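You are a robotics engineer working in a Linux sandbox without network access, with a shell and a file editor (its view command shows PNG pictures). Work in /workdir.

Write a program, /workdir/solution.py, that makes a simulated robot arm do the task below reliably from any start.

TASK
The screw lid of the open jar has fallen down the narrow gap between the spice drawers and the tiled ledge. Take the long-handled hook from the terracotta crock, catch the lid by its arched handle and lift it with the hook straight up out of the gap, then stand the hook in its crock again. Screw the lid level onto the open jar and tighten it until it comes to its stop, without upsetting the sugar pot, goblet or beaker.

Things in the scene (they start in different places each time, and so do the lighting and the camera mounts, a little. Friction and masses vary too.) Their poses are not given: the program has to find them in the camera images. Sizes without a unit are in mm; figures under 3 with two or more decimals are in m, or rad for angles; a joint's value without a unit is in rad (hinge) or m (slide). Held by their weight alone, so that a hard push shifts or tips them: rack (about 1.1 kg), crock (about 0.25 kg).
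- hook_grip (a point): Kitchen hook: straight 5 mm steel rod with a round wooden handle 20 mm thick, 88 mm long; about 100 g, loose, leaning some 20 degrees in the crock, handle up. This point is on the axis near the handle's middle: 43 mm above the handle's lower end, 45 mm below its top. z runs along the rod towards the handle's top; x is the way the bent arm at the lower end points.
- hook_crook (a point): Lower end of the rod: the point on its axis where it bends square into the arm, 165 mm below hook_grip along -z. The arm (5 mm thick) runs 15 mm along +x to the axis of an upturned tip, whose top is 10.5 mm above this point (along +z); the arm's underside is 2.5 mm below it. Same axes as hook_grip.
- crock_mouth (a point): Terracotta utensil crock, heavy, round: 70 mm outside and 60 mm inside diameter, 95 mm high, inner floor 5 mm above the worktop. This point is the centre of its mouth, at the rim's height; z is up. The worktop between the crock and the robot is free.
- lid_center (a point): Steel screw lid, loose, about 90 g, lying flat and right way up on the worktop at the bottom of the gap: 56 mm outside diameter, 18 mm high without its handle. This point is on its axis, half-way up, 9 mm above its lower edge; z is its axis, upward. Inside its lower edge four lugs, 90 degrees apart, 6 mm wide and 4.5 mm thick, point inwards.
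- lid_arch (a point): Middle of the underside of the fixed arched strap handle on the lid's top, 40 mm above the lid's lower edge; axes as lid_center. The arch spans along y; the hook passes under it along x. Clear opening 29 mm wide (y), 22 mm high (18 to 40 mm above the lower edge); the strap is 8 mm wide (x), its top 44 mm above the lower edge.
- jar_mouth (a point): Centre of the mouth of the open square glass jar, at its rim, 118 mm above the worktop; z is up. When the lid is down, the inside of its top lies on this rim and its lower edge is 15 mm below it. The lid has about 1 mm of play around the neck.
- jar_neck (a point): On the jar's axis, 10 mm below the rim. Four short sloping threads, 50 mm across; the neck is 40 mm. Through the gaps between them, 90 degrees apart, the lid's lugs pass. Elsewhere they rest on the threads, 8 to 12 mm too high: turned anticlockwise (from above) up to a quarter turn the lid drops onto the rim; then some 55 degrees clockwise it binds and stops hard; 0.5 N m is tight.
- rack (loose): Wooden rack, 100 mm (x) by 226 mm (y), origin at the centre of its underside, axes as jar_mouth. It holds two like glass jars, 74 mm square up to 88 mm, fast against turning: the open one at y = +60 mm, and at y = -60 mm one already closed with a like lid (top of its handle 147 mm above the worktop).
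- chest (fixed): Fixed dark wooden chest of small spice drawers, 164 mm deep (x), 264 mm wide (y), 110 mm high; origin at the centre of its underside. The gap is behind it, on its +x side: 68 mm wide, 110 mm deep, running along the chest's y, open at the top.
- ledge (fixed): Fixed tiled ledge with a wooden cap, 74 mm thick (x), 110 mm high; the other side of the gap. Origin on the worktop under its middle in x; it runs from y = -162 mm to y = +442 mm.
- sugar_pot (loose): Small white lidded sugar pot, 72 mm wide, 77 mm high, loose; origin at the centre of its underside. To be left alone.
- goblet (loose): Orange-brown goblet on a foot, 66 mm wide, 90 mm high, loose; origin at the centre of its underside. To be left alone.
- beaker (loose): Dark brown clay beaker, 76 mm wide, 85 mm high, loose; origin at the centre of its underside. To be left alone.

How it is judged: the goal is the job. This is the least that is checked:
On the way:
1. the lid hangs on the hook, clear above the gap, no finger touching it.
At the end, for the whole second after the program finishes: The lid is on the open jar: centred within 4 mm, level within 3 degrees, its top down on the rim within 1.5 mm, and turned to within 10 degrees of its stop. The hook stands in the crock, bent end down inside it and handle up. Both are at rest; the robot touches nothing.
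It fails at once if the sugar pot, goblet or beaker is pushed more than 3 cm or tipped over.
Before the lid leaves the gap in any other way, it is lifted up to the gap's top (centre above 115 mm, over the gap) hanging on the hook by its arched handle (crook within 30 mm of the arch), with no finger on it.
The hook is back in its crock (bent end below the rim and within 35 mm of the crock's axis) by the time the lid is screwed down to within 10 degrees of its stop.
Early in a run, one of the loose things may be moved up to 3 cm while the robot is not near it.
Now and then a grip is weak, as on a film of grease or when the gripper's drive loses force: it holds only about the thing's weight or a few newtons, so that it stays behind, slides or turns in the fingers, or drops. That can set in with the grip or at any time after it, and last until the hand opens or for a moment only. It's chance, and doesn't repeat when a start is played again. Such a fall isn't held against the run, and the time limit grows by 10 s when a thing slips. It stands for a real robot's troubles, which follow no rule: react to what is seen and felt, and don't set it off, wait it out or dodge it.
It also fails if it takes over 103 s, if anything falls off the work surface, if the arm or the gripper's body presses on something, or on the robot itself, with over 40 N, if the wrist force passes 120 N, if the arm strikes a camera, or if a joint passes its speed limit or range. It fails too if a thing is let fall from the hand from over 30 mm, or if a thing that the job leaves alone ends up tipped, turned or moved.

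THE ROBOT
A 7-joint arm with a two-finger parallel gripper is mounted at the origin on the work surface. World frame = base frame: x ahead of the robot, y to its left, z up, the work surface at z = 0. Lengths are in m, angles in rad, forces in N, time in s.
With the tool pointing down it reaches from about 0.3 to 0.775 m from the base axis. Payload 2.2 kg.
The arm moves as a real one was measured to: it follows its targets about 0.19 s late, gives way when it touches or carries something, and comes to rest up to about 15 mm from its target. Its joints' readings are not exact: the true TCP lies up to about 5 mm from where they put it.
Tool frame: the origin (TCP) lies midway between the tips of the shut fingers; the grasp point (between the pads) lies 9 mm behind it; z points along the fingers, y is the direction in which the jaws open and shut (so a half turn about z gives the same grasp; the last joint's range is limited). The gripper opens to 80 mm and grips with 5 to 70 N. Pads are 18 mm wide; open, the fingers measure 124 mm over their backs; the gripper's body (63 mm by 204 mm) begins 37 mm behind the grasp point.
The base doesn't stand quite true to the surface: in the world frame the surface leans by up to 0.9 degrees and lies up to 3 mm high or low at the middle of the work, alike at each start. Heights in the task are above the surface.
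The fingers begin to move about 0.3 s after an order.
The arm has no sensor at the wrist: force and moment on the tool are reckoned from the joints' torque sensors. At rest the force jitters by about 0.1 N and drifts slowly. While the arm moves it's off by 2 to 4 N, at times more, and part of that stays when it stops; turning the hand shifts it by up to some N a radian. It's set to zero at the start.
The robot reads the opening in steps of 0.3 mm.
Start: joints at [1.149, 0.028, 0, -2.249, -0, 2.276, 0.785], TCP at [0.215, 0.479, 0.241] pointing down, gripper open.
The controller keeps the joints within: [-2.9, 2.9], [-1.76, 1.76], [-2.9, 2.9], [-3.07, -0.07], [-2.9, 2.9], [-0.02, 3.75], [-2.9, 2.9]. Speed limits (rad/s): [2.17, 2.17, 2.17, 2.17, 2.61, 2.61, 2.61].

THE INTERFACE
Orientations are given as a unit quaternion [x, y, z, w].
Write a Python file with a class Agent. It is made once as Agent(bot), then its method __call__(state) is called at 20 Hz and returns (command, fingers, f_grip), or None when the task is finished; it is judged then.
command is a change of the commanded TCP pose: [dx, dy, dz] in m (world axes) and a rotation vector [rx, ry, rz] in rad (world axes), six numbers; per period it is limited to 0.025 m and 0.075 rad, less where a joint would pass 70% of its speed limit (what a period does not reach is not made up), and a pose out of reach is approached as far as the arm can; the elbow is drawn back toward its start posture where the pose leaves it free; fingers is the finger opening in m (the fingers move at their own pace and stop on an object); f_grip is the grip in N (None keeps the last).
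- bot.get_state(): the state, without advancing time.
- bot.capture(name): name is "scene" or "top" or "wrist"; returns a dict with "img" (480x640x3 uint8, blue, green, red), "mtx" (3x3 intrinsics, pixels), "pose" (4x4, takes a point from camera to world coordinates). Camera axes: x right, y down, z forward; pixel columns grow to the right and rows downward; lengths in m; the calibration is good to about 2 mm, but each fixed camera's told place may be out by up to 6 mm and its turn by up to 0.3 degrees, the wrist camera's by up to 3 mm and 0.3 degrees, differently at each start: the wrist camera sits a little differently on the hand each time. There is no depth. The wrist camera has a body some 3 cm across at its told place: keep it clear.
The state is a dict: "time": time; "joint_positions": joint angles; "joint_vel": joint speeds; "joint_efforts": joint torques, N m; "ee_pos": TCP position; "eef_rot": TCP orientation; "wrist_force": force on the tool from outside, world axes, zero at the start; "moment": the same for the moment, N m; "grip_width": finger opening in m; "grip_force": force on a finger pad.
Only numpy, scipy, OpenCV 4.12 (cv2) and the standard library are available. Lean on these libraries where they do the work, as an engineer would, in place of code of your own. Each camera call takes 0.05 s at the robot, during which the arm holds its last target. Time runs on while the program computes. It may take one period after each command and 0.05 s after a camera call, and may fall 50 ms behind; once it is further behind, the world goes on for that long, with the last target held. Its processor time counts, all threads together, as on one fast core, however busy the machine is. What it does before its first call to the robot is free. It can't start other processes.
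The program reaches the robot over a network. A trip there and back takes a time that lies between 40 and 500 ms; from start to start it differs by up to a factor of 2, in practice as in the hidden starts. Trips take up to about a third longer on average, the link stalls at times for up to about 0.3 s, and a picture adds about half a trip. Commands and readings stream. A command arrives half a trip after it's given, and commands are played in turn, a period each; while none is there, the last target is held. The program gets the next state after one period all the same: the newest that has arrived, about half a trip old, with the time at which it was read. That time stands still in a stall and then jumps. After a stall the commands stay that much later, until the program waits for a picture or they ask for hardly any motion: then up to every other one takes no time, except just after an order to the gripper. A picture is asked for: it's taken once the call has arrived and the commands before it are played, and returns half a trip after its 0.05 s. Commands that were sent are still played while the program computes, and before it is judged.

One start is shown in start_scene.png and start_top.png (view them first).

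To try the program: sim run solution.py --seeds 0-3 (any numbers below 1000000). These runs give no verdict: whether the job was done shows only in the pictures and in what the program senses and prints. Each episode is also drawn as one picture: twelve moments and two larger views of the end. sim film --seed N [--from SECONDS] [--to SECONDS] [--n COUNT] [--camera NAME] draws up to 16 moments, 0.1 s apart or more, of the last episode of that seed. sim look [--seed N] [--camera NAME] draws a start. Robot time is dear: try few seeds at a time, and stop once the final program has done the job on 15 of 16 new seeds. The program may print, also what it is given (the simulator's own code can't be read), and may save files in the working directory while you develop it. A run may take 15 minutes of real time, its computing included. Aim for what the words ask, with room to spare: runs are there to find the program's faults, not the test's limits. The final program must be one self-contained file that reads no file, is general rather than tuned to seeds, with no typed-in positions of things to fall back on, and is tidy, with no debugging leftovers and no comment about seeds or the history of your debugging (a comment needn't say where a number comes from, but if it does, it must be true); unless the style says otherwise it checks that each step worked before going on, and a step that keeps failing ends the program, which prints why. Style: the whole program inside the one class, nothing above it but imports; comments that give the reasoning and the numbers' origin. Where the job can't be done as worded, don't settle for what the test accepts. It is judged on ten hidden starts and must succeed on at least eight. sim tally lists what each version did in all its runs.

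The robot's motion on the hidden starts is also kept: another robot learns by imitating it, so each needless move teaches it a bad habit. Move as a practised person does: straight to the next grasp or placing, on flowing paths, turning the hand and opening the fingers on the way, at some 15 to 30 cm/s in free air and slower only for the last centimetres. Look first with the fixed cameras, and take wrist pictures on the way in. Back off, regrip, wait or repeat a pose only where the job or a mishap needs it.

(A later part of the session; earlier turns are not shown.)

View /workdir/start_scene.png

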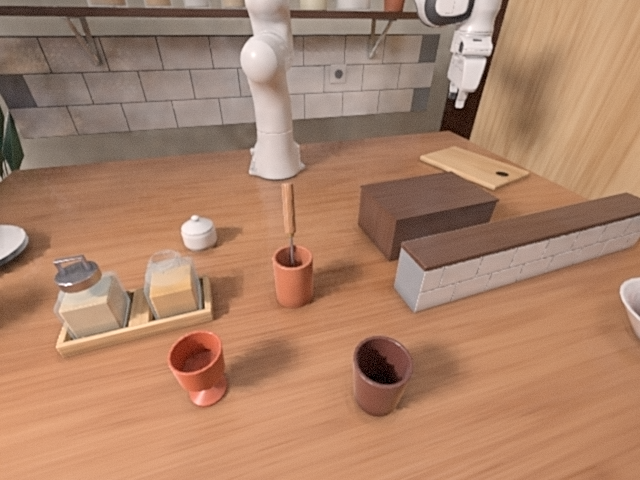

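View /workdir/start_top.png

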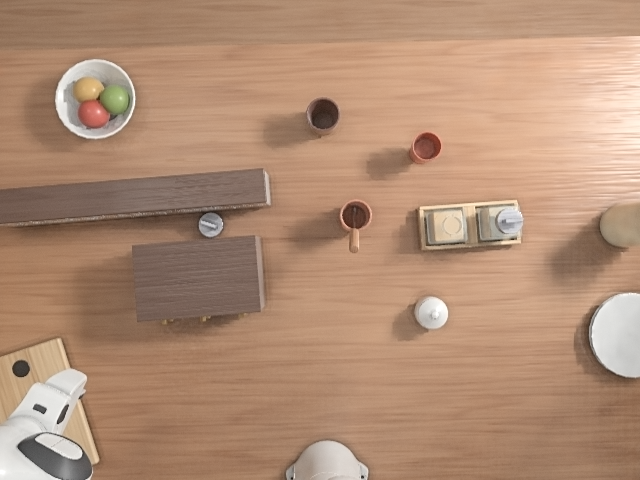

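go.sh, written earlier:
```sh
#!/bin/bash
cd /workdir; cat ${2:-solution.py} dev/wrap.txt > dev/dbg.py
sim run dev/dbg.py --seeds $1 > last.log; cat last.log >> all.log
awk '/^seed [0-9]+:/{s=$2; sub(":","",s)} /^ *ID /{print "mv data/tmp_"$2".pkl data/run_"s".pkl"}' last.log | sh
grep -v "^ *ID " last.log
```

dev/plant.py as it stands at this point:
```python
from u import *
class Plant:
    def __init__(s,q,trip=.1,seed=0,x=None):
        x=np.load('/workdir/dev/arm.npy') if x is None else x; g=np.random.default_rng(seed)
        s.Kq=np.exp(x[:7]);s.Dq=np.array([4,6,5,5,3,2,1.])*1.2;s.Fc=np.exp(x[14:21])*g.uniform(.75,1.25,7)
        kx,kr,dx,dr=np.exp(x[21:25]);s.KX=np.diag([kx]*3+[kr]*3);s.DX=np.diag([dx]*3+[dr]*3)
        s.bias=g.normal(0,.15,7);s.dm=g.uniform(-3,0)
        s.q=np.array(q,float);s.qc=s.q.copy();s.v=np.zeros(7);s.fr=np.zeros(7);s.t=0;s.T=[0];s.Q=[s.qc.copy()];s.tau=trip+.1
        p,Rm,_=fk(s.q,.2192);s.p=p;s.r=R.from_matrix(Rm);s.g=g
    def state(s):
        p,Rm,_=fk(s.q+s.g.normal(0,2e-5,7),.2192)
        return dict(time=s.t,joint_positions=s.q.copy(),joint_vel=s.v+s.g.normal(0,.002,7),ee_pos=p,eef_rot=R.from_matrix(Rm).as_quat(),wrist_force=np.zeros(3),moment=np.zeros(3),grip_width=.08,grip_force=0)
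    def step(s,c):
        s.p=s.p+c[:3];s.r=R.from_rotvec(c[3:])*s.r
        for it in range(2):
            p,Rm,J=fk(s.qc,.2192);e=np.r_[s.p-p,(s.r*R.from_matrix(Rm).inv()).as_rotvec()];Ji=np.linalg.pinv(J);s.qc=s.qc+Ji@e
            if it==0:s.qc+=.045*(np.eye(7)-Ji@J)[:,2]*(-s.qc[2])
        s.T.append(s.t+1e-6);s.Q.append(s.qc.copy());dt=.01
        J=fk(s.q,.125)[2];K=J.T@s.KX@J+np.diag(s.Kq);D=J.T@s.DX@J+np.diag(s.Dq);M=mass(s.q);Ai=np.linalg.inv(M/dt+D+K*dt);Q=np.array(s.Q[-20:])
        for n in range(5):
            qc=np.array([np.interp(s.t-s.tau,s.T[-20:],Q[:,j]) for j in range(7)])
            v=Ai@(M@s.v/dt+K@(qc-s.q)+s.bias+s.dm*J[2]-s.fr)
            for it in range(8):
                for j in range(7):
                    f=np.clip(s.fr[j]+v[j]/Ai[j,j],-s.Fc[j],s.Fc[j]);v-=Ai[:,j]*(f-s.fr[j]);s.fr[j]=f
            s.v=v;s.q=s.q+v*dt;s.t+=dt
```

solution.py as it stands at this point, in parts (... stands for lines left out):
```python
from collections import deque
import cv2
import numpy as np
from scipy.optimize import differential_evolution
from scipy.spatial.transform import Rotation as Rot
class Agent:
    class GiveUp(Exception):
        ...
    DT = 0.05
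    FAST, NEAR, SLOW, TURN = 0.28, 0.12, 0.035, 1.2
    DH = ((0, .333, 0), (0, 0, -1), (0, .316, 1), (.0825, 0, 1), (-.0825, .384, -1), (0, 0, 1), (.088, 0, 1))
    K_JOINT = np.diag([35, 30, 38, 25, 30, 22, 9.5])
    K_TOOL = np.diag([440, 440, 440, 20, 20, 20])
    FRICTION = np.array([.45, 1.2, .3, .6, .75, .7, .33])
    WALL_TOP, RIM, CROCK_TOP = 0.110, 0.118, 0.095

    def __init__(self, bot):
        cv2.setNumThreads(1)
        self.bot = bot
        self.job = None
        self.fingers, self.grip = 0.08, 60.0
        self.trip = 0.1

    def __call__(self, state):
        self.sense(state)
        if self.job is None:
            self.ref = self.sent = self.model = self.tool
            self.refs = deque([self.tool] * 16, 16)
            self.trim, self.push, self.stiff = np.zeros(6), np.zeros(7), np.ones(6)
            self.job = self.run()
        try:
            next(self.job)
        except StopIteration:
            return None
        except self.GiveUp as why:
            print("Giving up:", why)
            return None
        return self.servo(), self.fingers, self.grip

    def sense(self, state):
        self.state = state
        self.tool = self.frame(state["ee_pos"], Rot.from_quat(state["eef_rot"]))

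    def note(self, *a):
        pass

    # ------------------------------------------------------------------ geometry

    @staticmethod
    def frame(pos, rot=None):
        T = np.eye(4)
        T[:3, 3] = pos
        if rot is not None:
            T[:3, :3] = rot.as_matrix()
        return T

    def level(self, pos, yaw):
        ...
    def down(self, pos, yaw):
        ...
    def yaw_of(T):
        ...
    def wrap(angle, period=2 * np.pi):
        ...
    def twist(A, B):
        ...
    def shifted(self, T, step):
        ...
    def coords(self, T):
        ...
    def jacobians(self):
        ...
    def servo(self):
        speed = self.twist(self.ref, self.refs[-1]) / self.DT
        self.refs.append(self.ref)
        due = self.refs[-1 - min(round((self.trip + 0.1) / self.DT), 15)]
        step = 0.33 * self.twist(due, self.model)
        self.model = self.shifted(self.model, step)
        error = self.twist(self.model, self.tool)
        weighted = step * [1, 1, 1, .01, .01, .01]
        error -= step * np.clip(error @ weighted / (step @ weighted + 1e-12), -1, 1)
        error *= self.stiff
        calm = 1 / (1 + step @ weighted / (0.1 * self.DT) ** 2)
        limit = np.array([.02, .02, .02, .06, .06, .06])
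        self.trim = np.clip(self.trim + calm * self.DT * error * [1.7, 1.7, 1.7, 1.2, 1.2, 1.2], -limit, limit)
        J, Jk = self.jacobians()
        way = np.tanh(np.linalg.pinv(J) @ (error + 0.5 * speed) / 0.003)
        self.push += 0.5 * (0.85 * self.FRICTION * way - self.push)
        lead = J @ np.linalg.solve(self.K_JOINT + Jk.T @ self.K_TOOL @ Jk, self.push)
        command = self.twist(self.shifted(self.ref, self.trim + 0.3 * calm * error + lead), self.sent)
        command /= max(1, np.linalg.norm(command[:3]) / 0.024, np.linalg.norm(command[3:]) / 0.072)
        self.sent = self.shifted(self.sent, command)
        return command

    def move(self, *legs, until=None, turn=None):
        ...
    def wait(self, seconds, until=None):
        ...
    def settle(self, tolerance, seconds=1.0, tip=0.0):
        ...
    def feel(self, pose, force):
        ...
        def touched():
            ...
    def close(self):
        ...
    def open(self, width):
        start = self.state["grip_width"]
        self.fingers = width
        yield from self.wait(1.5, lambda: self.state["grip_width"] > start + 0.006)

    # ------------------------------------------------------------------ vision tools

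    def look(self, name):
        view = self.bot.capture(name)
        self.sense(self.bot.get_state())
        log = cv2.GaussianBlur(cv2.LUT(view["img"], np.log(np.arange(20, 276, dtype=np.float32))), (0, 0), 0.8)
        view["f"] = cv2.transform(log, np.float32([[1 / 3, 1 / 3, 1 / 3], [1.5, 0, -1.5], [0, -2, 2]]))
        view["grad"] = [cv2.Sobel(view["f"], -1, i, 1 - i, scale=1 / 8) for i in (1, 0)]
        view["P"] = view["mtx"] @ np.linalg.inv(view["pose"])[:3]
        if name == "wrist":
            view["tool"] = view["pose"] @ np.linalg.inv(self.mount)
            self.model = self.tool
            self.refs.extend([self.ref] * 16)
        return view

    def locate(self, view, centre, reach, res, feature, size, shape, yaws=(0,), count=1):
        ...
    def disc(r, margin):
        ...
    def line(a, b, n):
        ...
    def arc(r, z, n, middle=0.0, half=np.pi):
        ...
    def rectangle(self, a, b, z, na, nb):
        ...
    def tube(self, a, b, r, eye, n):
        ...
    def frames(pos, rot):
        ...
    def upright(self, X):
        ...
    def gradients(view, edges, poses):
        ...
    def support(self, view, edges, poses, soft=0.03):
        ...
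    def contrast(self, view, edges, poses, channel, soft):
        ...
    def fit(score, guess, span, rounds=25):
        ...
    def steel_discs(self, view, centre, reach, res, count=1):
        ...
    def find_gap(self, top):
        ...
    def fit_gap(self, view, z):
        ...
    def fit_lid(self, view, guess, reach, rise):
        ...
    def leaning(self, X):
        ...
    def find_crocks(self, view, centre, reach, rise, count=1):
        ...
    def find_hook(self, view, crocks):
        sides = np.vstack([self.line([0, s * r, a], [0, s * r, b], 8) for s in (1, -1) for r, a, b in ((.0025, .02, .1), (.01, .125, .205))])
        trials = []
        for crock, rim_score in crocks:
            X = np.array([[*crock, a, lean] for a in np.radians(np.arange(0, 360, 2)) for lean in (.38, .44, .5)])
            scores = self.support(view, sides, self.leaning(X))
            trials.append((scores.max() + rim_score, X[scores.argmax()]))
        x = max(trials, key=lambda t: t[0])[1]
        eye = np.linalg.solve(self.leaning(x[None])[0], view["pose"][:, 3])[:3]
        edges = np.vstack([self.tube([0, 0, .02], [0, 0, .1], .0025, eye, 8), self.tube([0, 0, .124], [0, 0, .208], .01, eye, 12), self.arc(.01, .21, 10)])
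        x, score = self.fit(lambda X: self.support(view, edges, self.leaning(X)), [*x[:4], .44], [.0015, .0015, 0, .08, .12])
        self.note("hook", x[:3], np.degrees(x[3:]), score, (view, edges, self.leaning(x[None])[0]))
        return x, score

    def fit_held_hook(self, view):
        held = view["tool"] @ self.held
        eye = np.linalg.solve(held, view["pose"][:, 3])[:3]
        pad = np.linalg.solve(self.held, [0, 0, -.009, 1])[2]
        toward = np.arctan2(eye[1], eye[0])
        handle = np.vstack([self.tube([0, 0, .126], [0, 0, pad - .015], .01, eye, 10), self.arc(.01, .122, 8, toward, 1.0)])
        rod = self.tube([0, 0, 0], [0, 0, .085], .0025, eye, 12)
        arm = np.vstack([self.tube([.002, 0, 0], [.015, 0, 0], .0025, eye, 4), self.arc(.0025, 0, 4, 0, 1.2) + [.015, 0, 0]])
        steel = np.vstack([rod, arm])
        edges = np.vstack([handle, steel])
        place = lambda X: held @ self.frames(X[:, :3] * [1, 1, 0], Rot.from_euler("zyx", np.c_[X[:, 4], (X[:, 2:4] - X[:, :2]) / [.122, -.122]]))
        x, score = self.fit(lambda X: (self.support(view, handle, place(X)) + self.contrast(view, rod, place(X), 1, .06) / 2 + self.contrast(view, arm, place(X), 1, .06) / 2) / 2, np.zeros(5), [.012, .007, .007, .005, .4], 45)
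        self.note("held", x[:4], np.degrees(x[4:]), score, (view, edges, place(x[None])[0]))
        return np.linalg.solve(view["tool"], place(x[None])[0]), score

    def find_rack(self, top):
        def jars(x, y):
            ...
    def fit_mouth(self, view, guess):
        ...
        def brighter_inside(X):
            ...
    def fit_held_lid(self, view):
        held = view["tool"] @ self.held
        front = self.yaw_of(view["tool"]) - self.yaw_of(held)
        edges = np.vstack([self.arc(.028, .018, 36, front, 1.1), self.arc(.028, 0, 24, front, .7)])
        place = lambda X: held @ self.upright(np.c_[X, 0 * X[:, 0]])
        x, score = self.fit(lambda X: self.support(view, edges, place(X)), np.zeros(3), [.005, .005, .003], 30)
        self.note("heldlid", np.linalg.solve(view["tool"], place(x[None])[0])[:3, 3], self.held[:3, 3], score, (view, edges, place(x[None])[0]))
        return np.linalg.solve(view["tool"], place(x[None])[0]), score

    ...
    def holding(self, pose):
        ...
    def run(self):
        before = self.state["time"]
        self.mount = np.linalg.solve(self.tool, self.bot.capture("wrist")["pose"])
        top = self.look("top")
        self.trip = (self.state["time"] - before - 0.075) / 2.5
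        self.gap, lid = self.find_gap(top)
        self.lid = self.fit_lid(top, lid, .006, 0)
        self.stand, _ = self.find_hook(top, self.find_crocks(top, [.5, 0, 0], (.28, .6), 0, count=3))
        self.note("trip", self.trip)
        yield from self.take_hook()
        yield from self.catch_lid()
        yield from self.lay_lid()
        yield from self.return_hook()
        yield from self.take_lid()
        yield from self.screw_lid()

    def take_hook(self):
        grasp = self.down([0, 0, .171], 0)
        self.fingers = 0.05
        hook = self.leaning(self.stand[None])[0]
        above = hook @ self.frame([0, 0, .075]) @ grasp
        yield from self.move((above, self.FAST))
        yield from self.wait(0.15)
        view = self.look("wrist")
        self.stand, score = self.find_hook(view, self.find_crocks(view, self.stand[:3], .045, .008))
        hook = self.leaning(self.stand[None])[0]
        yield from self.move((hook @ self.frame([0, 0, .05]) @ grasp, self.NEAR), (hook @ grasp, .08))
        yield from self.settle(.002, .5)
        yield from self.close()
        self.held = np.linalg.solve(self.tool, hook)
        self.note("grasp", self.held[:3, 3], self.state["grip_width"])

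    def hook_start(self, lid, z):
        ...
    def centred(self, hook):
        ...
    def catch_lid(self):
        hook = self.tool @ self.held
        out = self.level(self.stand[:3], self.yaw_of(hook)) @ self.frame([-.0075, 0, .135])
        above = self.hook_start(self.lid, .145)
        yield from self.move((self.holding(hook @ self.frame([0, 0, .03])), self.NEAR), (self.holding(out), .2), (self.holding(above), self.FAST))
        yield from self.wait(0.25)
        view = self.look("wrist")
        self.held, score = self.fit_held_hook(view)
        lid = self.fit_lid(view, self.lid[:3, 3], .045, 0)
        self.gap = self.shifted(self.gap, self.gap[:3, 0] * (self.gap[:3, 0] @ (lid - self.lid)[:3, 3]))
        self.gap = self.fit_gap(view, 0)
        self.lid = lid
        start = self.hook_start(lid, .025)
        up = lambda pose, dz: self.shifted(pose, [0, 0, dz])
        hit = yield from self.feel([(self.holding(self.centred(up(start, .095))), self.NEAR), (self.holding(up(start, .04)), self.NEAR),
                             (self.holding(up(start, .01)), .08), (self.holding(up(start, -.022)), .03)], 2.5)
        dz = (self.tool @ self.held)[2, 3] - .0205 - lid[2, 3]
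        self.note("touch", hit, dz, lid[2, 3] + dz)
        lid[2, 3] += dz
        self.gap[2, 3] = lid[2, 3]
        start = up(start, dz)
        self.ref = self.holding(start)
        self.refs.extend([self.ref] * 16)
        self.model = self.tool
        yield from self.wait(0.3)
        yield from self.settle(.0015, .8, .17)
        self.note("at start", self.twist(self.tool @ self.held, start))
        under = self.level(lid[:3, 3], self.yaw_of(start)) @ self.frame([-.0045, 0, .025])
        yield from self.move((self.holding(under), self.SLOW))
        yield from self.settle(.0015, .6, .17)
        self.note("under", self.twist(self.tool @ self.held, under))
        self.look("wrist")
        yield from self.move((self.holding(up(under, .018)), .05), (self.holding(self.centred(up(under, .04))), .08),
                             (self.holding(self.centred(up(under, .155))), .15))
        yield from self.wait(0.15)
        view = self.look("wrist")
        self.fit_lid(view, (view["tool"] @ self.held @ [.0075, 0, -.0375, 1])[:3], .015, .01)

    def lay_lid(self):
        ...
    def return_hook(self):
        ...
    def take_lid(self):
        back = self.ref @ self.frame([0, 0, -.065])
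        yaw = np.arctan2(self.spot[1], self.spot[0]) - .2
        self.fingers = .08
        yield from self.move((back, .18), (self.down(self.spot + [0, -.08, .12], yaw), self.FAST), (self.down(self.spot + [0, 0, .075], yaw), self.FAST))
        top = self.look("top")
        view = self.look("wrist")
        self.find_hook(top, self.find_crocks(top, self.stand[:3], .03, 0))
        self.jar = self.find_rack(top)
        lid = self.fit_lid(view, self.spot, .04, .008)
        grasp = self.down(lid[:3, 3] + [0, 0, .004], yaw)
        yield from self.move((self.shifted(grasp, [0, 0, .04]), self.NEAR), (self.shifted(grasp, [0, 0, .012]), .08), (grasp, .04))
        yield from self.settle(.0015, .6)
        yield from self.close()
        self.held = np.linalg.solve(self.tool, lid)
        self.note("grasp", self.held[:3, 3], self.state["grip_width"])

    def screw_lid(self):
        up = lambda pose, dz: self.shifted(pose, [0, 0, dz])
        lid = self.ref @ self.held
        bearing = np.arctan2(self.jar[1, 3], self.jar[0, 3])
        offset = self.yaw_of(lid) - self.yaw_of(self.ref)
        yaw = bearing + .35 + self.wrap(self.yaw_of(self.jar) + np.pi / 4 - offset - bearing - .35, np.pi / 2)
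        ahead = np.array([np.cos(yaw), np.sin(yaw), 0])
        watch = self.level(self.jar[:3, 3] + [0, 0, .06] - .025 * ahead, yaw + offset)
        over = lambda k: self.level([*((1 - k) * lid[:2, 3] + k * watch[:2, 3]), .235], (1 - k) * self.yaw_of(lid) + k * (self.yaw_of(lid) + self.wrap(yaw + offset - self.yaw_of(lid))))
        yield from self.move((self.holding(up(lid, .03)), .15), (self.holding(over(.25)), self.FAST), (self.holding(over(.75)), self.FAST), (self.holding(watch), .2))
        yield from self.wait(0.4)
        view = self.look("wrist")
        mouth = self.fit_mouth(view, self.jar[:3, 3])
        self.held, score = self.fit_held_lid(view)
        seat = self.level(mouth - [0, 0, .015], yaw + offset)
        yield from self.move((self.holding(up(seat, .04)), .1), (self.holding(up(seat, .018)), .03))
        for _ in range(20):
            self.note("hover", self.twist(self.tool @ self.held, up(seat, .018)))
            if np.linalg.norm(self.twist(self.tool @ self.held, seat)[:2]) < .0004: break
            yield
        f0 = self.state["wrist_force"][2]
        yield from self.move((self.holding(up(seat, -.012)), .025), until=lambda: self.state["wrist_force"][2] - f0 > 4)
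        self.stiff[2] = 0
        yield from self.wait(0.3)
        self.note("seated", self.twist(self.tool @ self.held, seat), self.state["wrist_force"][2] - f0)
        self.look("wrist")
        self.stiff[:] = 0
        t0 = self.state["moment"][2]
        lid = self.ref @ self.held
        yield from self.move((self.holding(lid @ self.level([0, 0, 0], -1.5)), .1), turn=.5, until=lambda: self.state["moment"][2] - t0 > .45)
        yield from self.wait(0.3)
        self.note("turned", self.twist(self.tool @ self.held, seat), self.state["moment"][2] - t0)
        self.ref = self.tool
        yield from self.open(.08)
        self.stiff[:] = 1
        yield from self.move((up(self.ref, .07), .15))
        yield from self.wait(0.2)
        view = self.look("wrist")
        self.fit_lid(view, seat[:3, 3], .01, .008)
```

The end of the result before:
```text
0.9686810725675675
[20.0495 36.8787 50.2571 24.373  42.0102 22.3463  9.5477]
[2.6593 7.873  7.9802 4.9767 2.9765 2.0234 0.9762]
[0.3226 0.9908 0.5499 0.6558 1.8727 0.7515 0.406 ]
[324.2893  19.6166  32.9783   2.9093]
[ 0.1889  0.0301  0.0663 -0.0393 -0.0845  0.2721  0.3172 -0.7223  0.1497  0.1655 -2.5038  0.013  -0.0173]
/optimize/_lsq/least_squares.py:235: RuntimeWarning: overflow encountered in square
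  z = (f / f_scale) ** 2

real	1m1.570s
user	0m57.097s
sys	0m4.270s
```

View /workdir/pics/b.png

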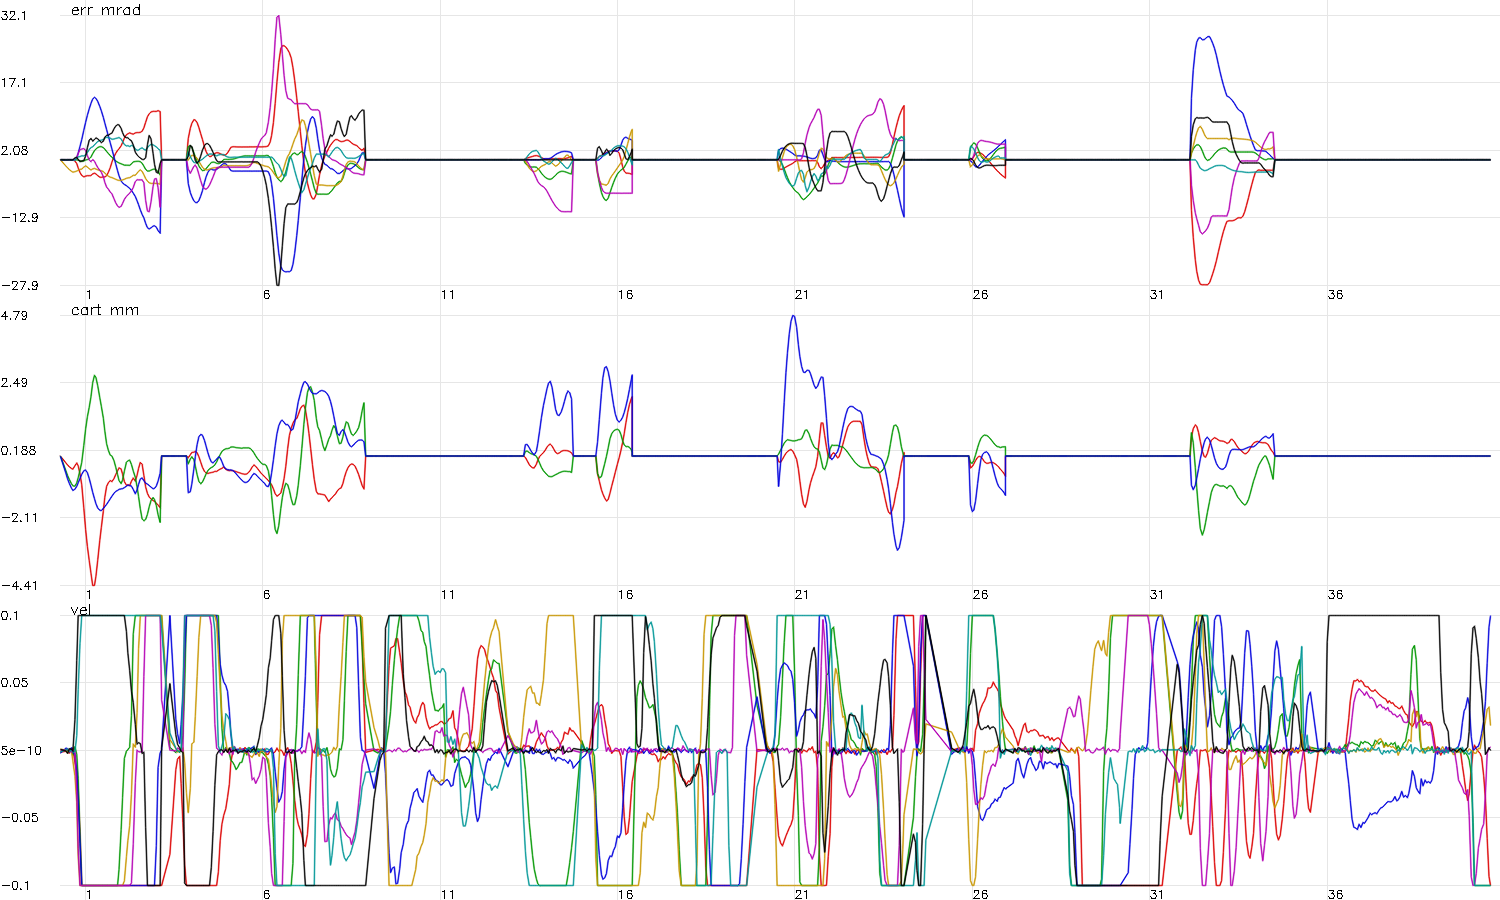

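```bash
cd /workdir/dev; python3 - <<'E'
s=open('plant.py').read()
s=s.replace("x=np.load('/workdir/dev/arm.npy') if x is None else x","x=np.load('/workdir/dev/arm%s.npy'%['','2'][seed//2%2]).copy();x[:7]=np.log([35,30,45,25,35,23,10]);x[18]=np.log(.9)")
s=s.replace("s.qc+=.045*(np.eye(7)-Ji@J)[:,2]*(-s.qc[2])","s.qc+=(np.eye(7)-Ji@J)[:,2]*np.clip(-.04*s.qc[2],-.012,.012)")
open('plant.py','w').write(s)
E
cat > servo2.py <<'E'
from plant import *
import sys;sys.path.insert(0,'..')
from solution import Agent
class A(Agent):
    def servo(self):
        P=self.P
        speed = self.twist(self.ref, self.refs[-1]) / self.DT
        self.refs.append(self.ref)
        due = self.refs[-1 - min(round((self.trip + P['d']) / self.DT), 15)]
        step = P['a'] * self.twist(due, self.model)
        self.model = self.shifted(self.model, step)
        error = self.twist(self.model, self.tool)
        weighted = step * [1, 1, 1, .01, .01, .01]
        error -= step * np.clip(error @ weighted / (step @ weighted + 1e-12), -P['al'], P['al'])
        calm = 1 / (1 + step @ weighted / (P['vs'] * self.DT) ** 2)
        self.trim = self.trim + calm * self.DT * error * np.r_[[P['ki']]*3,[P['kr']]*3]
        J, Jk = self.jacobians();Ji=np.linalg.pinv(J);q3=self.state['joint_positions'][2]
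        drift=(np.eye(7)-Ji@J)[:,2]*-(q3-np.clip(q3,-P['db'],P['db']))
        way = np.tanh((Ji @ (error + P['T'] * speed)+P['n']*drift+P['mv']*self.state['joint_vel']) / P['eps'])
        self.push += P['b'] * (P['f'] * np.array(P['F']) * way - self.push)
        lead = J @ np.linalg.solve(self.K_JOINT + Jk.T @ self.K_TOOL @ Jk, self.push)
        command = self.twist(self.shifted(self.ref, self.trim + P['kp'] * calm * error + lead), self.sent)
        command /= max(1, np.linalg.norm(command[:3]) / 0.024, np.linalg.norm(command[3:]) / 0.072)
        self.sent = self.shifted(self.sent, command)
        return command
    def run(s):
        g=s.g;s.out=[];yaw=g.uniform(-.9,.6);p=np.array([g.uniform(.5,.6),g.uniform(-.33,-.25),.105])
        D=lambda d,y=yaw:s.down(p+d,y);a=np.array([np.cos(yaw),np.sin(yaw),0])
        yield from s.move((s.down([.48,.08,.24],.2),.28),(s.down([.53,-.18,.24],yaw*.7),.28),(D([0,0,.075]-.025*a),.2))
        yield from s.wait(.4);s.out.append(np.linalg.norm(s.state['joint_vel'][[1,3]]))
        for i in range(6): s.skip=True;yield
        s.model=s.tool;s.refs.extend([s.ref]*16)
        p=p+np.r_[g.uniform(-.005,.005,2),0]
        yield from s.move((D([0,0,.04]),.1),(D([0,0,.018]),.03))
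        E=[]
        for i in range(30):
            yield
            E.append(np.linalg.norm(s.twist(s.tool,s.ref)[:2])*1000)
        s.out+=[E[5],E[10],E[20],E[29]];E=[]
        def rec():
            if abs(s.tool[2,3]-p[2]-.0135)<.002:E.append(np.linalg.norm(s.twist(s.tool,s.ref)[:2])*1000)
        yield from s.move((D([0,0,0]),.025),until=rec)
        s.out+=[max(E or [9])]
        yield from s.wait(.4)
        yield from s.move((D(.02*a),.035));yield from s.wait(.45);s.out.append(np.linalg.norm((s.tool-s.ref)[:3]@[0,0,.17,1])*1000)
def trial(P,seed):
    trip=[.08,.12,.18][seed%3];pl=Plant([.39,.1,0,-2.2,0,2.3,.95],trip,seed);a=A(None);a.P=P;a.trip=trip;a.g=np.random.default_rng(seed);a.skip=False
    while True:
        keep=(getattr(a,'trim',0),getattr(a,'push',0),getattr(a,'sent',0))
        r=a(pl.state())
        if r is None: return a.out
        if a.skip: a.trim,a.push,a.sent=keep;pl.step(np.zeros(6));a.skip=False
        else: pl.step(r[0])
def ev(P):
    r=np.array([trial(P,s) for s in range(12)])[:,1:];return np.sqrt((r**2).mean(0)),r.max(0)
if __name__=='__main__':
    from multiprocessing import Pool
    B=dict(a=.33,d=.1,al=1,ki=1.7,kr=1.2,vs=.1,b=.5,f=.85,T=.5,eps=.003,kp=.3,n=0,db=.02,mv=0,F=[.45, 1.2, .3, .6, .75, .7, .33])
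    exec(sys.argv[1])
    np.set_printoptions(precision=2)
    for v,r in zip(V,Pool(4).map(ev,[{**B,**v} for v in V])): print(r[0],r[1],v)
E
export OMP_NUM_THREADS=1 OPENBLAS_NUM_THREADS=1; time python3 servo2.py "V=[{},dict(n=.4),dict(n=.4,kp=0),dict(n=.4,kp=.6),dict(n=.4,ki=1.1),dict(n=.4,ki=1.1,kr=.6),dict(n=.4,f=.6),dict(n=.4,eps=.006),dict(n=.4,al=2),dict(n=.4,vs=.05),dict(n=.4,F=[.15,1.,.15,.6,.6,.7,.33]),dict(n=.4,F=[0,1.,0,.6,0,.7,.3]),dict(n=0,F=[0,1.,0,.6,0,.7,.3]),dict(n=.4,mv=.05),dict(n=.4,b=.9),dict(n=.4,b=.25),dict(n=.4,a=.25),dict(n=.4,d=.15),dict(n=.4,d=.05),dict(n=1.5)]"
```

```text
[1.31 1.21 1.22 0.98 0.88 1.96] [2.65 1.87 1.83 1.72 1.27 3.52] {}
[0.97 0.86 0.73 0.59 0.81 1.7 ] [1.48 1.43 1.17 1.04 1.32 2.89] {'n': 0.4}
[0.86 0.74 1.02 0.71 1.1  1.95] [1.41 1.46 1.88 1.31 1.85 3.36] {'n': 0.4, 'kp': 0}
[0.98 0.74 0.61 0.52 0.75 1.61] [1.82 1.42 1.05 0.9  1.27 2.67] {'n': 0.4, 'kp': 0.6}
[0.64 0.59 0.54 0.51 0.88 1.49] [0.97 0.98 1.02 0.97 1.39 2.67] {'n': 0.4, 'ki': 1.1}
[0.59 0.6  0.57 0.55 0.65 1.56] [0.9  1.02 1.05 1.1  1.15 2.61] {'n': 0.4, 'ki': 1.1, 'kr': 0.6}
[0.9  0.89 0.87 0.78 0.88 2.71] [1.6  1.74 1.48 1.27 1.67 4.4 ] {'n': 0.4, 'f': 0.6}
[0.72 0.58 0.54 0.53 1.26 1.52] [1.27 1.18 1.21 1.01 1.63 2.62] {'n': 0.4, 'eps': 0.006}
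[0.97 0.91 0.85 0.48 0.67 1.55] [1.71 1.78 1.19 0.66 1.34 2.81] {'n': 0.4, 'al': 2}
[0.52 0.49 0.46 0.45 0.71 1.76] [0.78 0.77 0.78 0.81 1.3  3.02] {'n': 0.4, 'vs': 0.05}
[0.95 0.88 0.74 0.57 0.79 1.64] [1.4  1.44 1.21 1.07 1.25 2.78] {'n': 0.4, 'F': [0.15, 1.0, 0.15, 0.6, 0.6, 0.7, 0.33]}
[1.08 1.03 0.83 0.67 0.82 1.59] [1.75 1.44 1.25 1.13 1.29 2.72] {'n': 0.4, 'F': [0, 1.0, 0, 0.6, 0, 0.7, 0.3]}
[1.11 1.07 0.88 0.75 0.91 1.58] [1.73 1.45 1.31 1.27 1.35 2.79] {'n': 0, 'F': [0, 1.0, 0, 0.6, 0, 0.7, 0.3]}
[1.13 0.87 0.7  0.6  0.61 1.66] [1.5  1.36 1.19 1.21 1.27 2.6 ] {'n': 0.4, 'mv': 0.05}
[1.01 0.86 0.68 0.54 0.66 1.53] [1.68 1.4  0.98 0.83 1.21 2.86] {'n': 0.4, 'b': 0.9}
[1.24 1.03 0.89 0.64 0.85 1.71] [1.94 1.68 1.51 0.94 1.68 2.7 ] {'n': 0.4, 'b': 0.25}
[0.71 0.59 0.56 0.32 0.68 1.6 ] [1.25 1.07 0.99 0.62 0.99 2.88] {'n': 0.4, 'a': 0.25}
[0.87 0.82 0.71 0.38 0.49 1.49] [1.47 1.52 0.95 0.61 0.77 2.8 ] {'n': 0.4, 'd': 0.15}
[1.41 1.02 1.   0.76 0.69 2.25] [2.12 1.77 1.91 1.18 1.48 3.6 ] {'n': 0.4, 'd': 0.05}
[0.96 0.96 0.73 0.51 0.71 1.64] [1.6  1.45 1.22 1.11 1.26 2.72] {'n': 1.5}

real	1m44.216s
user	5m48.379s
sys	0m0.314s
```

```bash
cd /workdir/dev; export OMP_NUM_THREADS=1 OPENBLAS_NUM_THREADS=1; time python3 servo2.py "B.update(n=.4,d=.14,a=.3,vs=.06,ki=1.4,kr=.8,kp=.5,b=.7,eps=.004);V=[{},dict(al=2),dict(kp=.8),dict(ki=1.8),dict(ki=1),dict(kr=.4),dict(kr=1.3),dict(mv=.05),dict(f=1),dict(T=.25),dict(T=1),dict(vs=.04)]"
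```

```text
[0.62 0.61 0.38 0.32 0.7  1.22] [0.97 0.86 0.55 0.51 1.04 2.02] {}
[0.6  0.61 0.43 0.38 0.75 1.3 ] [0.96 1.01 0.77 0.8  1.38 2.26] {'al': 2}
[0.83 0.78 0.72 0.64 0.85 1.27] [1.41 1.57 1.27 1.22 1.17 2.26] {'kp': 0.8}
[0.66 0.6  0.42 0.33 0.72 1.33] [1.02 0.97 0.7  0.58 0.97 2.54] {'ki': 1.8}
[0.7  0.74 0.43 0.4  0.69 1.14] [1.19 1.03 0.7  0.63 1.07 1.97] {'ki': 1}
[0.62 0.61 0.39 0.35 0.54 1.12] [1.05 0.93 0.62 0.65 0.9  1.92] {'kr': 0.4}
[0.61 0.61 0.41 0.32 0.83 1.23] [0.87 0.85 0.66 0.48 1.15 2.29] {'kr': 1.3}
[0.51 0.44 0.32 0.25 0.79 1.29] [0.87 0.75 0.56 0.49 1.17 1.99] {'mv': 0.05}
[0.6  0.51 0.36 0.3  0.89 1.16] [1.02 0.83 0.54 0.5  1.23 1.67] {'f': 1}
[0.51 0.48 0.35 0.24 0.74 1.07] [0.81 0.76 0.62 0.39 1.   1.73] {'T': 0.25}
[0.7  0.6  0.53 0.39 0.78 1.27] [1.06 1.01 0.91 0.59 1.16 2.27] {'T': 1}
[0.79 0.78 0.48 0.46 0.56 1.34] [1.28 1.14 0.73 0.75 0.82 2.05] {'vs': 0.04}

real	0m54.127s
user	3m24.445s
sys	0m0.288s
```

```bash
cd /workdir; python3 - <<'E'
s=open('solution.py').read()
def rep(a,b,new):
    global s
    i=s.index(a);j=s.index(b,i);s=s[:i]+new+s[j:]
rep("    def __init__","    def note",'''    def __init__(self, bot):
        cv2.setNumThreads(1)
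        self.bot = bot
        self.job = None
        self.fingers, self.grip = 0.08, 70.0
        self.trips, self.late, self.pace = [], 0.0, 0.0

    def __call__(self, state):
        self.stalled = self.job is not None and state["time"] <= self.state["time"]
        self.sense(state)
        if self.job is None:
            self.sent = self.tool
            self.aim(self.tool)
            self.trim, self.push, self.stiff = np.zeros(6), np.zeros(7), np.ones(6)
            self.job = self.run()
        if self.stalled:
            self.late = min(self.late + self.DT, 0.3)
            if self.pace < 0.05:
                return np.zeros(6), self.fingers, self.grip
        try:
            next(self.job)
        except StopIteration:
            return None
        except self.GiveUp as why:
            print("Giving up:", why)
            return None
        return self.servo(), self.fingers, self.grip

    def sense(self, state):
        self.state = state
        self.tool = self.frame(state["ee_pos"], Rot.from_quat(state["eef_rot"]))

    def aim(self, pose):
        self.ref, self.refs, self.model = pose, deque([pose] * 20, 20), self.tool

''')
rep("    def servo","        lead =",'''    def servo(self):
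        speed = self.twist(self.ref, self.refs[-1]) / self.DT
        self.pace = np.linalg.norm(speed[:3])
        self.late = max(0.0, self.late - (self.pace < 0.005) * self.DT / 2)
        self.refs.append(self.ref)
        due = self.refs[-1 - min(round((np.median(self.trips) + self.late + 0.14) / self.DT), 19)]
        step = 0.3 * self.twist(due, self.model)
        self.model = self.shifted(self.model, step)
        error = self.twist(self.model, self.tool)
        weighted = step * [1, 1, 1, .01, .01, .01]
        error -= step * np.clip(error @ weighted / (step @ weighted + 1e-12), -1, 1)
        error *= self.stiff * (not self.stalled)
        calm = 1 / (1 + step @ weighted / (0.06 * self.DT) ** 2)
        limit = np.array([.02, .02, .02, .06, .06, .06])
        self.trim = np.clip(self.trim + calm * self.DT * error * [1.4, 1.4, 1.4, .6, .6, .6], -limit, limit)
        J, Jk = self.jacobians()
        inverse, elbow = np.linalg.pinv(J), self.state["joint_positions"][2]
        drift = (np.eye(7) - inverse @ J)[:, 2] * (np.clip(elbow, -.02, .02) - elbow)
        way = np.tanh((inverse @ (error + 0.3 * speed) + 0.4 * drift + 0.03 * self.state["joint_vel"]) / 0.004)
        self.push += 0.7 * (0.85 * self.FRICTION * way - self.push)
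''')
s=s.replace("self.trim + 0.3 * calm","self.trim + 0.4 * calm")
rep("    def look","        log =",'''    def look(self, name):
        before = self.bot.get_state()["time"]
        view = self.bot.capture(name)
        self.sense(self.bot.get_state())
        self.trips.append(np.clip((self.state["time"] - before - 0.05) / 1.5 - self.late, 0.04, 0.5))
        self.late = 0.0
        self.aim(self.ref)
''')
s=s.replace('''            self.model = self.tool
            self.refs.extend([self.ref] * 16)
        return view''','''        return view''')
s=s.replace('''        self.ref = self.holding(start)
        self.refs.extend([self.ref] * 16)
        self.model = self.tool
''','''        self.aim(self.holding(start))
''')
s=s.replace('''        before = self.state["time"]
        self.mount''','''        self.mount''').replace('''        self.trip = (self.state["time"] - before - 0.075) / 2.5
''','').replace('self.note("trip", self.trip)','self.note("trip", self.trips)')
s=s.replace("[*x[:4], .44], [.0015, .0015, 0, .08, .12])","[*x[:4], .44], [.004, .004, 0, .08, .12], 35)")
s=s.replace("self.contrast(view, rod, place(X), 1, .06) / 2 + self.contrast(view, arm, place(X), 1, .06) / 2) / 2","self.support(view, steel, place(X)) + self.contrast(view, steel, place(X), 1, .06)) / 3 - .1 * X[:, 4] ** 2")
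s=s.replace("self.arc(.028, .018, 36, front, 1.1)","self.arc(.028, .018, 60, front, 2.3)")
s=s.replace('''        yield from self.settle(.002, .5)
        yield from self.close()''','''        yield from self.close()''').replace("self.fingers = 0.05\n","self.fingers = 0.045\n")
s=s.replace('''        self.look("wrist")
        yield from self.move((self.holding(up(under''','''        yield from self.move((self.holding(up(under''')
s=s.replace("lid = self.fit_lid(view, self.spot, .04, .008)","self.fit_lid(view, self.spot, .04, .008)\n        self.note('spot', self.spot)\n        lid = self.fit_lid(view, self.spot, .04, 0)")
s=s.replace("self.yaw_of(self.jar) + np.pi / 4 - offset","self.yaw_of(self.jar) + np.radians(61) - offset")
i=s.index("        for _ in range(20):\n            self.note(\"hover\"")
s=s[:i]+'''        off = lambda: self.twist(self.tool @ self.held, seat)
        yield from self.wait(0.25)
        yield from self.wait(1.2, lambda: np.linalg.norm(off()[:2]) < .0005)
        self.note("hover", off())
        hit = yield from self.feel([(self.holding(up(seat, -.012)), .02)], 3)
        self.stiff[2] = 0
        self.note("landed", hit, off(), self.state["wrist_force"])
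        press = lambda: self.ref[2, 3] - self.tool[2, 3]
        if off()[2] > .013:
            centre = self.ref
            for k in range(160):
                r, a = .0008 + .003 * k / 160, k * 2 * np.pi / 32
                self.ref = self.shifted(centre, [r * np.cos(a), r * np.sin(a), 0])
                yield
                if off()[2] < .0125:
                    break
            self.note("spiral", k, off())
            self.stiff[:2] = 0
            hit = yield from self.feel([(self.shifted(self.ref, [0, 0, -.02]), .02)], 3)
            self.stiff[2] = 0
            self.note("landed", hit, off(), self.state["wrist_force"])
        self.stiff[:] = 0
        if off()[2] > .005:
            yield from self.move((self.holding(self.ref @ self.held @ self.level([0, 0, 0], 1.7)), .1), turn=.5, until=lambda: off()[2] < .005)
            self.note("dropped", off())
            hit = yield from self.feel([(self.shifted(self.ref, [0, 0, -.02]), .02)], 3)
            self.stiff[2] = 0
            self.note("landed", hit, off(), self.state["wrist_force"])
        moments = deque([self.state["moment"][2]] * 20, 20)

        def tight():
            moments.append(self.state["moment"][2])
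            return moments[-1] - min(moments) > .4
        lid = self.ref @ self.held
        turn = lambda a: self.holding(lid @ self.level([0, 0, 0], a))
        hit = yield from self.move((turn(-1.5), .1), turn=.45, until=tight)
        yield from self.wait(0.3)
        self.note("turned", hit, off(), np.degrees(self.wrap(self.yaw_of(self.tool @ self.held) - self.yaw_of(self.jar), np.pi / 2)), self.state["moment"][2] - min(moments))
        self.aim(self.tool)
        yield from self.open(.08)
        self.stiff[:] = 1
        yield from self.move((up(self.ref, .07), .15))
        yield from self.wait(0.2)
        view = self.look("wrist")
        lid = self.fit_lid(view, seat[:3, 3], .01, .008)
        self.note("final", lid[:3, 3] - seat[:3, 3], np.degrees(self.wrap(self.yaw_of(lid) - self.yaw_of(self.jar), np.pi / 2)))
'''
open('solution.py','w').write(s)
E
./go.sh 0-2
```

```text
seed 0: ran (41.43 s, 0.82 s of it while the program computed)
  peaks (forces smoothed over 0.04 s; joint_speed as a share of its limit): {'wrist_N': 7.74, 'joint_speed': 0.52}
  printed:
    0.29 lid [ 0.5866  0.2852 -0.    ] 86.4288 0.4444 1.1198
    0.29 crock (array([ 0.7415, -0.2007, -0.    , -0.    ]), np.float64(0.7098537087440491))
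    0.29 hook [ 0.6392 -0.0362 -0.    ] [174.3543  26.5395] 0.6755
    0.29 trip [np.float64(0.07780000000000001)]
    3.51 crock (array([ 0.6334, -0.0378,  0.0013,  0.    ]), np.float64(0.5884747505187988))
    3.51 hook [ 0.636  -0.0386  0.0013] [174.3751  26.903 ] 0.7156
    5.38 grasp [-0.0008 -0.      0.1703] 0.0188
    5.38 room 0.0313 86.4288
    8.68 held [-0.0118 -0.0008  0.0036 -0.0045] [2.295] 0.601
    8.68 lid [ 0.5888  0.2773 -0.    ] 85.29 0.5263 1.0379
    8.68 gap [-0.0033 -0.0192  0.001 ] 0.7112
    8.68 room 0.0289 85.29
    10.78 touch True -0.001 -0.001
    11.32 at start [-0.0001 -0.0009 -0.0006  0.     -0.0011  0.0004]
    12.28 under [-0.0003 -0.0002  0.      0.003  -0.0029  0.0036]
    14.30 lid [0.5923 0.2751 0.1433] 89.2242 0.3745 0.5194
    16.35 rest [-0.0007  0.0016  0.0004 -0.0032  0.0064  0.0011]
    19.12 crock (array([ 0.6336, -0.0439, -0.0009, -0.    ]), np.float64(0.5939216017723083))
    19.12 held [-0.0046 -0.0014 -0.007   0.0023] [5.7802] 0.5724
    24.91 crock (array([ 0.6347, -0.0393, -0.0009, -0.    ]), np.float64(0.6839709281921387))
    24.91 hook [ 0.6384 -0.0421 -0.0009] [170.2273  22.5547] 0.6506
    24.91 rack [ 0.5609 -0.3844 -0.     -0.1923] 0.7534
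    24.91 lid [0.4549 0.191  0.1138] 35.5349 0.4245 0.806
    24.91 spot [0.4664 0.1853 0.109 ]
    24.91 lid [0.4506 0.1917 0.109 ] 35.0494 0.4245 0.7648
    27.38 grasp [ 0.0005 -0.0001  0.0049] 0.0551
    31.26 mouth [ 0.5683 -0.3324  0.1175] 0.6896 0.5706
    31.26 heldlid [0.0003 0.0015 0.0072] [ 0.0005 -0.0001  0.0049] 0.6792
    33.27 hover [-0.0002  0.0004  0.0191  0.0036  0.0002 -0.0007]
    34.66 landed True [ 0.0004 -0.0001 -0.0009  0.0011 -0.0008 -0.0001] [ 1.2714 -1.0445  3.9323]
    38.46 turned False [ 0.0009 -0.0007 -0.001  -0.0007 -0.0095 -1.4768] -23.6154 -0.0772
    40.04 lid [ 0.5696 -0.3351  0.1027] 140.0528 0.4547 0.7372
    40.04 final [ 0.0012 -0.0026  0.0002] -28.927
seed 1: ran (41.18 s, 0.97 s of it while the program computed)
  peaks (forces smoothed over 0.04 s; joint_speed as a share of its limit): {'wrist_N': 3.86, 'joint_speed': 0.6}
  printed:
    0.34 lid [ 0.5706  0.2562 -0.    ] 13.9037 0.3533 1.055
    0.34 crock (array([ 0.7103, -0.1716,  0.    ,  0.    ]), np.float64(0.7116233706474304))
    0.34 hook [ 0.586  -0.0397 -0.    ] [162.2157  26.4668] 0.6351
    0.34 trip [np.float64(0.10000000000000002)]
    3.41 crock (array([ 0.5905, -0.0451,  0.0002, -0.    ]), np.float64(0.538755476474762))
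    3.41 hook [ 0.5929 -0.0468  0.0002] [160.5286  26.0912] 0.6014
    5.44 grasp [-0.0008 -0.0001  0.1705] 0.0188
    5.44 room 0.0079 13.9037
    8.43 held [-0.005   0.0015 -0.006   0.0023] [2.5862] 0.5717
    8.43 lid [ 0.5803  0.2449 -0.    ] 13.0847 0.3925 0.9475
    8.43 gap [0.0015 0.0046 0.0019] 0.3523
    8.43 room 0.006 13.0847
    10.63 touch True -0.0014 -0.0014
    11.22 at start [ 0.0006 -0.0011 -0.0002 -0.0024 -0.003   0.0032]
    12.28 under [-0.0009 -0.0007 -0.0004 -0.0012 -0.0035 -0.0038]
    14.28 lid [0.5796 0.2432 0.1436] 11.5298 0.3627 0.7692
    16.04 rest [ 0.0003 -0.0007  0.0008 -0.0057  0.0051  0.0031]
    18.98 crock (array([ 0.5891, -0.0522, -0.0051,  0.    ]), np.float64(0.7223042845726013))
    18.98 held [ 0.0002 -0.0007  0.0005 -0.001 ] [2.4354] 0.5651
    24.46 crock (array([ 0.5846, -0.039 , -0.0051,  0.    ]), np.float64(0.6054341793060303))
    24.46 hook [ 0.5821 -0.043  -0.0051] [165.6404  27.3328] 0.6015
    24.46 rack [ 0.5339 -0.3078  0.     -0.0261] 0.7784
    24.46 lid [0.4652 0.2459 0.11  ] 161.4839 0.2171 0.8706
    24.46 spot [0.4684 0.2463 0.1086]
    24.46 lid [0.4644 0.246  0.1086] 161.6442 0.2171 0.8449
    27.17 grasp [ 0.0008 -0.0007  0.0048] 0.0551
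    30.57 mouth [ 0.5392 -0.2598  0.1174] 0.5003 0.5209
    30.57 heldlid [ 0.0009 -0.0015  0.0037] [ 0.0008 -0.0007  0.0048] 0.6366
    32.92 hover [-0.0003  0.0004  0.018   0.0031 -0.0002 -0.0002]
    34.37 landed True [ 0.0007  0.0002 -0.0008  0.0009 -0.0031  0.0007] [-5.2408  0.6477  2.9106]
    38.17 turned False [ 0.0023  0.0007 -0.0038  0.0008 -0.0027 -1.4764] -23.5913 0.0637
    39.77 lid [ 0.5409 -0.2603  0.1023] 75.4153 0.403 0.6452
    39.77 final [ 0.0018 -0.0005 -0.0001] -13.0897
seed 2: ran (44.8 s, 0.85 s of it while the program computed)
  peaks (forces smoothed over 0.04 s; joint_speed as a share of its limit): {'wrist_N': 10.32, 'joint_speed': 0.49}
  printed:
    0.42 lid [0.5648 0.2539 0.    ] 111.3525 0.4417 1.0693
    0.42 crock (array([ 0.7179, -0.2391,  0.    , -0.    ]), np.float64(0.7127431035041809))
    0.42 hook [ 0.6463 -0.0248  0.    ] [157.3195  23.4421] 0.6192
    0.42 trip [np.float64(0.12780000000000002)]
    3.52 crock (array([ 0.6395, -0.0265,  0.0008,  0.    ]), np.float64(0.6538538932800293))
    3.52 hook [ 0.6419 -0.0285  0.0008] [153.4582  26.8041] 0.683
    5.51 grasp [-0.0009 -0.      0.1702] 0.0188
    5.51 room 0.0183 -68.6475
    8.60 held [-0.0086  0.0018 -0.0061  0.0004] [-1.6749] 0.6232
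    8.60 lid [ 0.5637  0.2505 -0.    ] 111.5109 0.5571 1.0361
    8.60 gap [-0.0018  0.0173  0.0027] 0.4996
    8.60 room 0.0207 -68.4891
    10.71 touch True -0.0022 -0.0022
    11.30 at start [-0.0001  0.0001 -0.0007  0.0012 -0.0003 -0.0028]
    12.31 under [ 0.0005  0.0005  0.0011 -0.0058 -0.0024  0.0019]
    14.36 lid [0.5642 0.2437 0.1445] 112.472 0.476 0.8939
    16.25 rest [ 0.0001  0.0013  0.0012 -0.0002  0.0047 -0.0067]
    19.27 crock (array([ 0.6383, -0.0331, -0.003 ,  0.    ]), np.float64(0.7449359893798828))
    19.27 held [ 0.0023 -0.0007 -0.0004  0.0006] [3.9966] 0.5897
    24.84 crock (array([ 0.6457, -0.0262, -0.003 , -0.    ]), np.float64(0.7070320248603821))
    24.84 hook [ 0.6491 -0.0259 -0.003 ] [162.65    26.6126] 0.5883
    24.84 rack [ 0.5443 -0.3075 -0.      0.0861] 0.7258
    24.84 lid [0.4464 0.1817 0.1112] 149.3844 0.3648 0.8139
    24.84 spot [0.4463 0.1832 0.1078]
    24.84 lid [0.4437 0.1816 0.1078] 149.5296 0.3648 0.7517
    27.53 grasp [ 0.0004 -0.0007  0.0044] 0.0554
    30.82 mouth [ 0.5315 -0.2527  0.116 ] 0.6686 0.6694
    30.82 heldlid [-0.0001  0.0008  0.004 ] [ 0.0004 -0.0007  0.0044] 0.6783
    32.38 hover [ 0.0002  0.0002  0.0188  0.0055 -0.0005 -0.001 ]
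    33.37 landed True [ 0.0003  0.0004  0.0083  0.004   0.001  -0.    ] [-3.211  -0.2784  3.2845]
    36.83 dropped [ 0.0007  0.0006  0.0049  0.0085 -0.0047  1.4231]
    37.47 landed True [ 0.0014  0.0009  0.      0.0083 -0.0098  1.6196] [-0.757   3.3104  5.352 ]
    41.42 turned False [ 0.0036  0.0001 -0.0003 -0.0019 -0.0133  0.2059] -17.2059 0.2645
    43.44 lid [ 0.5354 -0.2546  0.1011] 167.6673 0.3711 0.6873
    43.44 final [ 0.0039 -0.0019  0.0001] -17.2668
seed 0 drawn, picture: /workdir/pics/film_46_0.png
seed 1 drawn, picture: /workdir/pics/film_46_1.png
seed 2 drawn, picture: /workdir/pics/film_46_2.png
3 run
```

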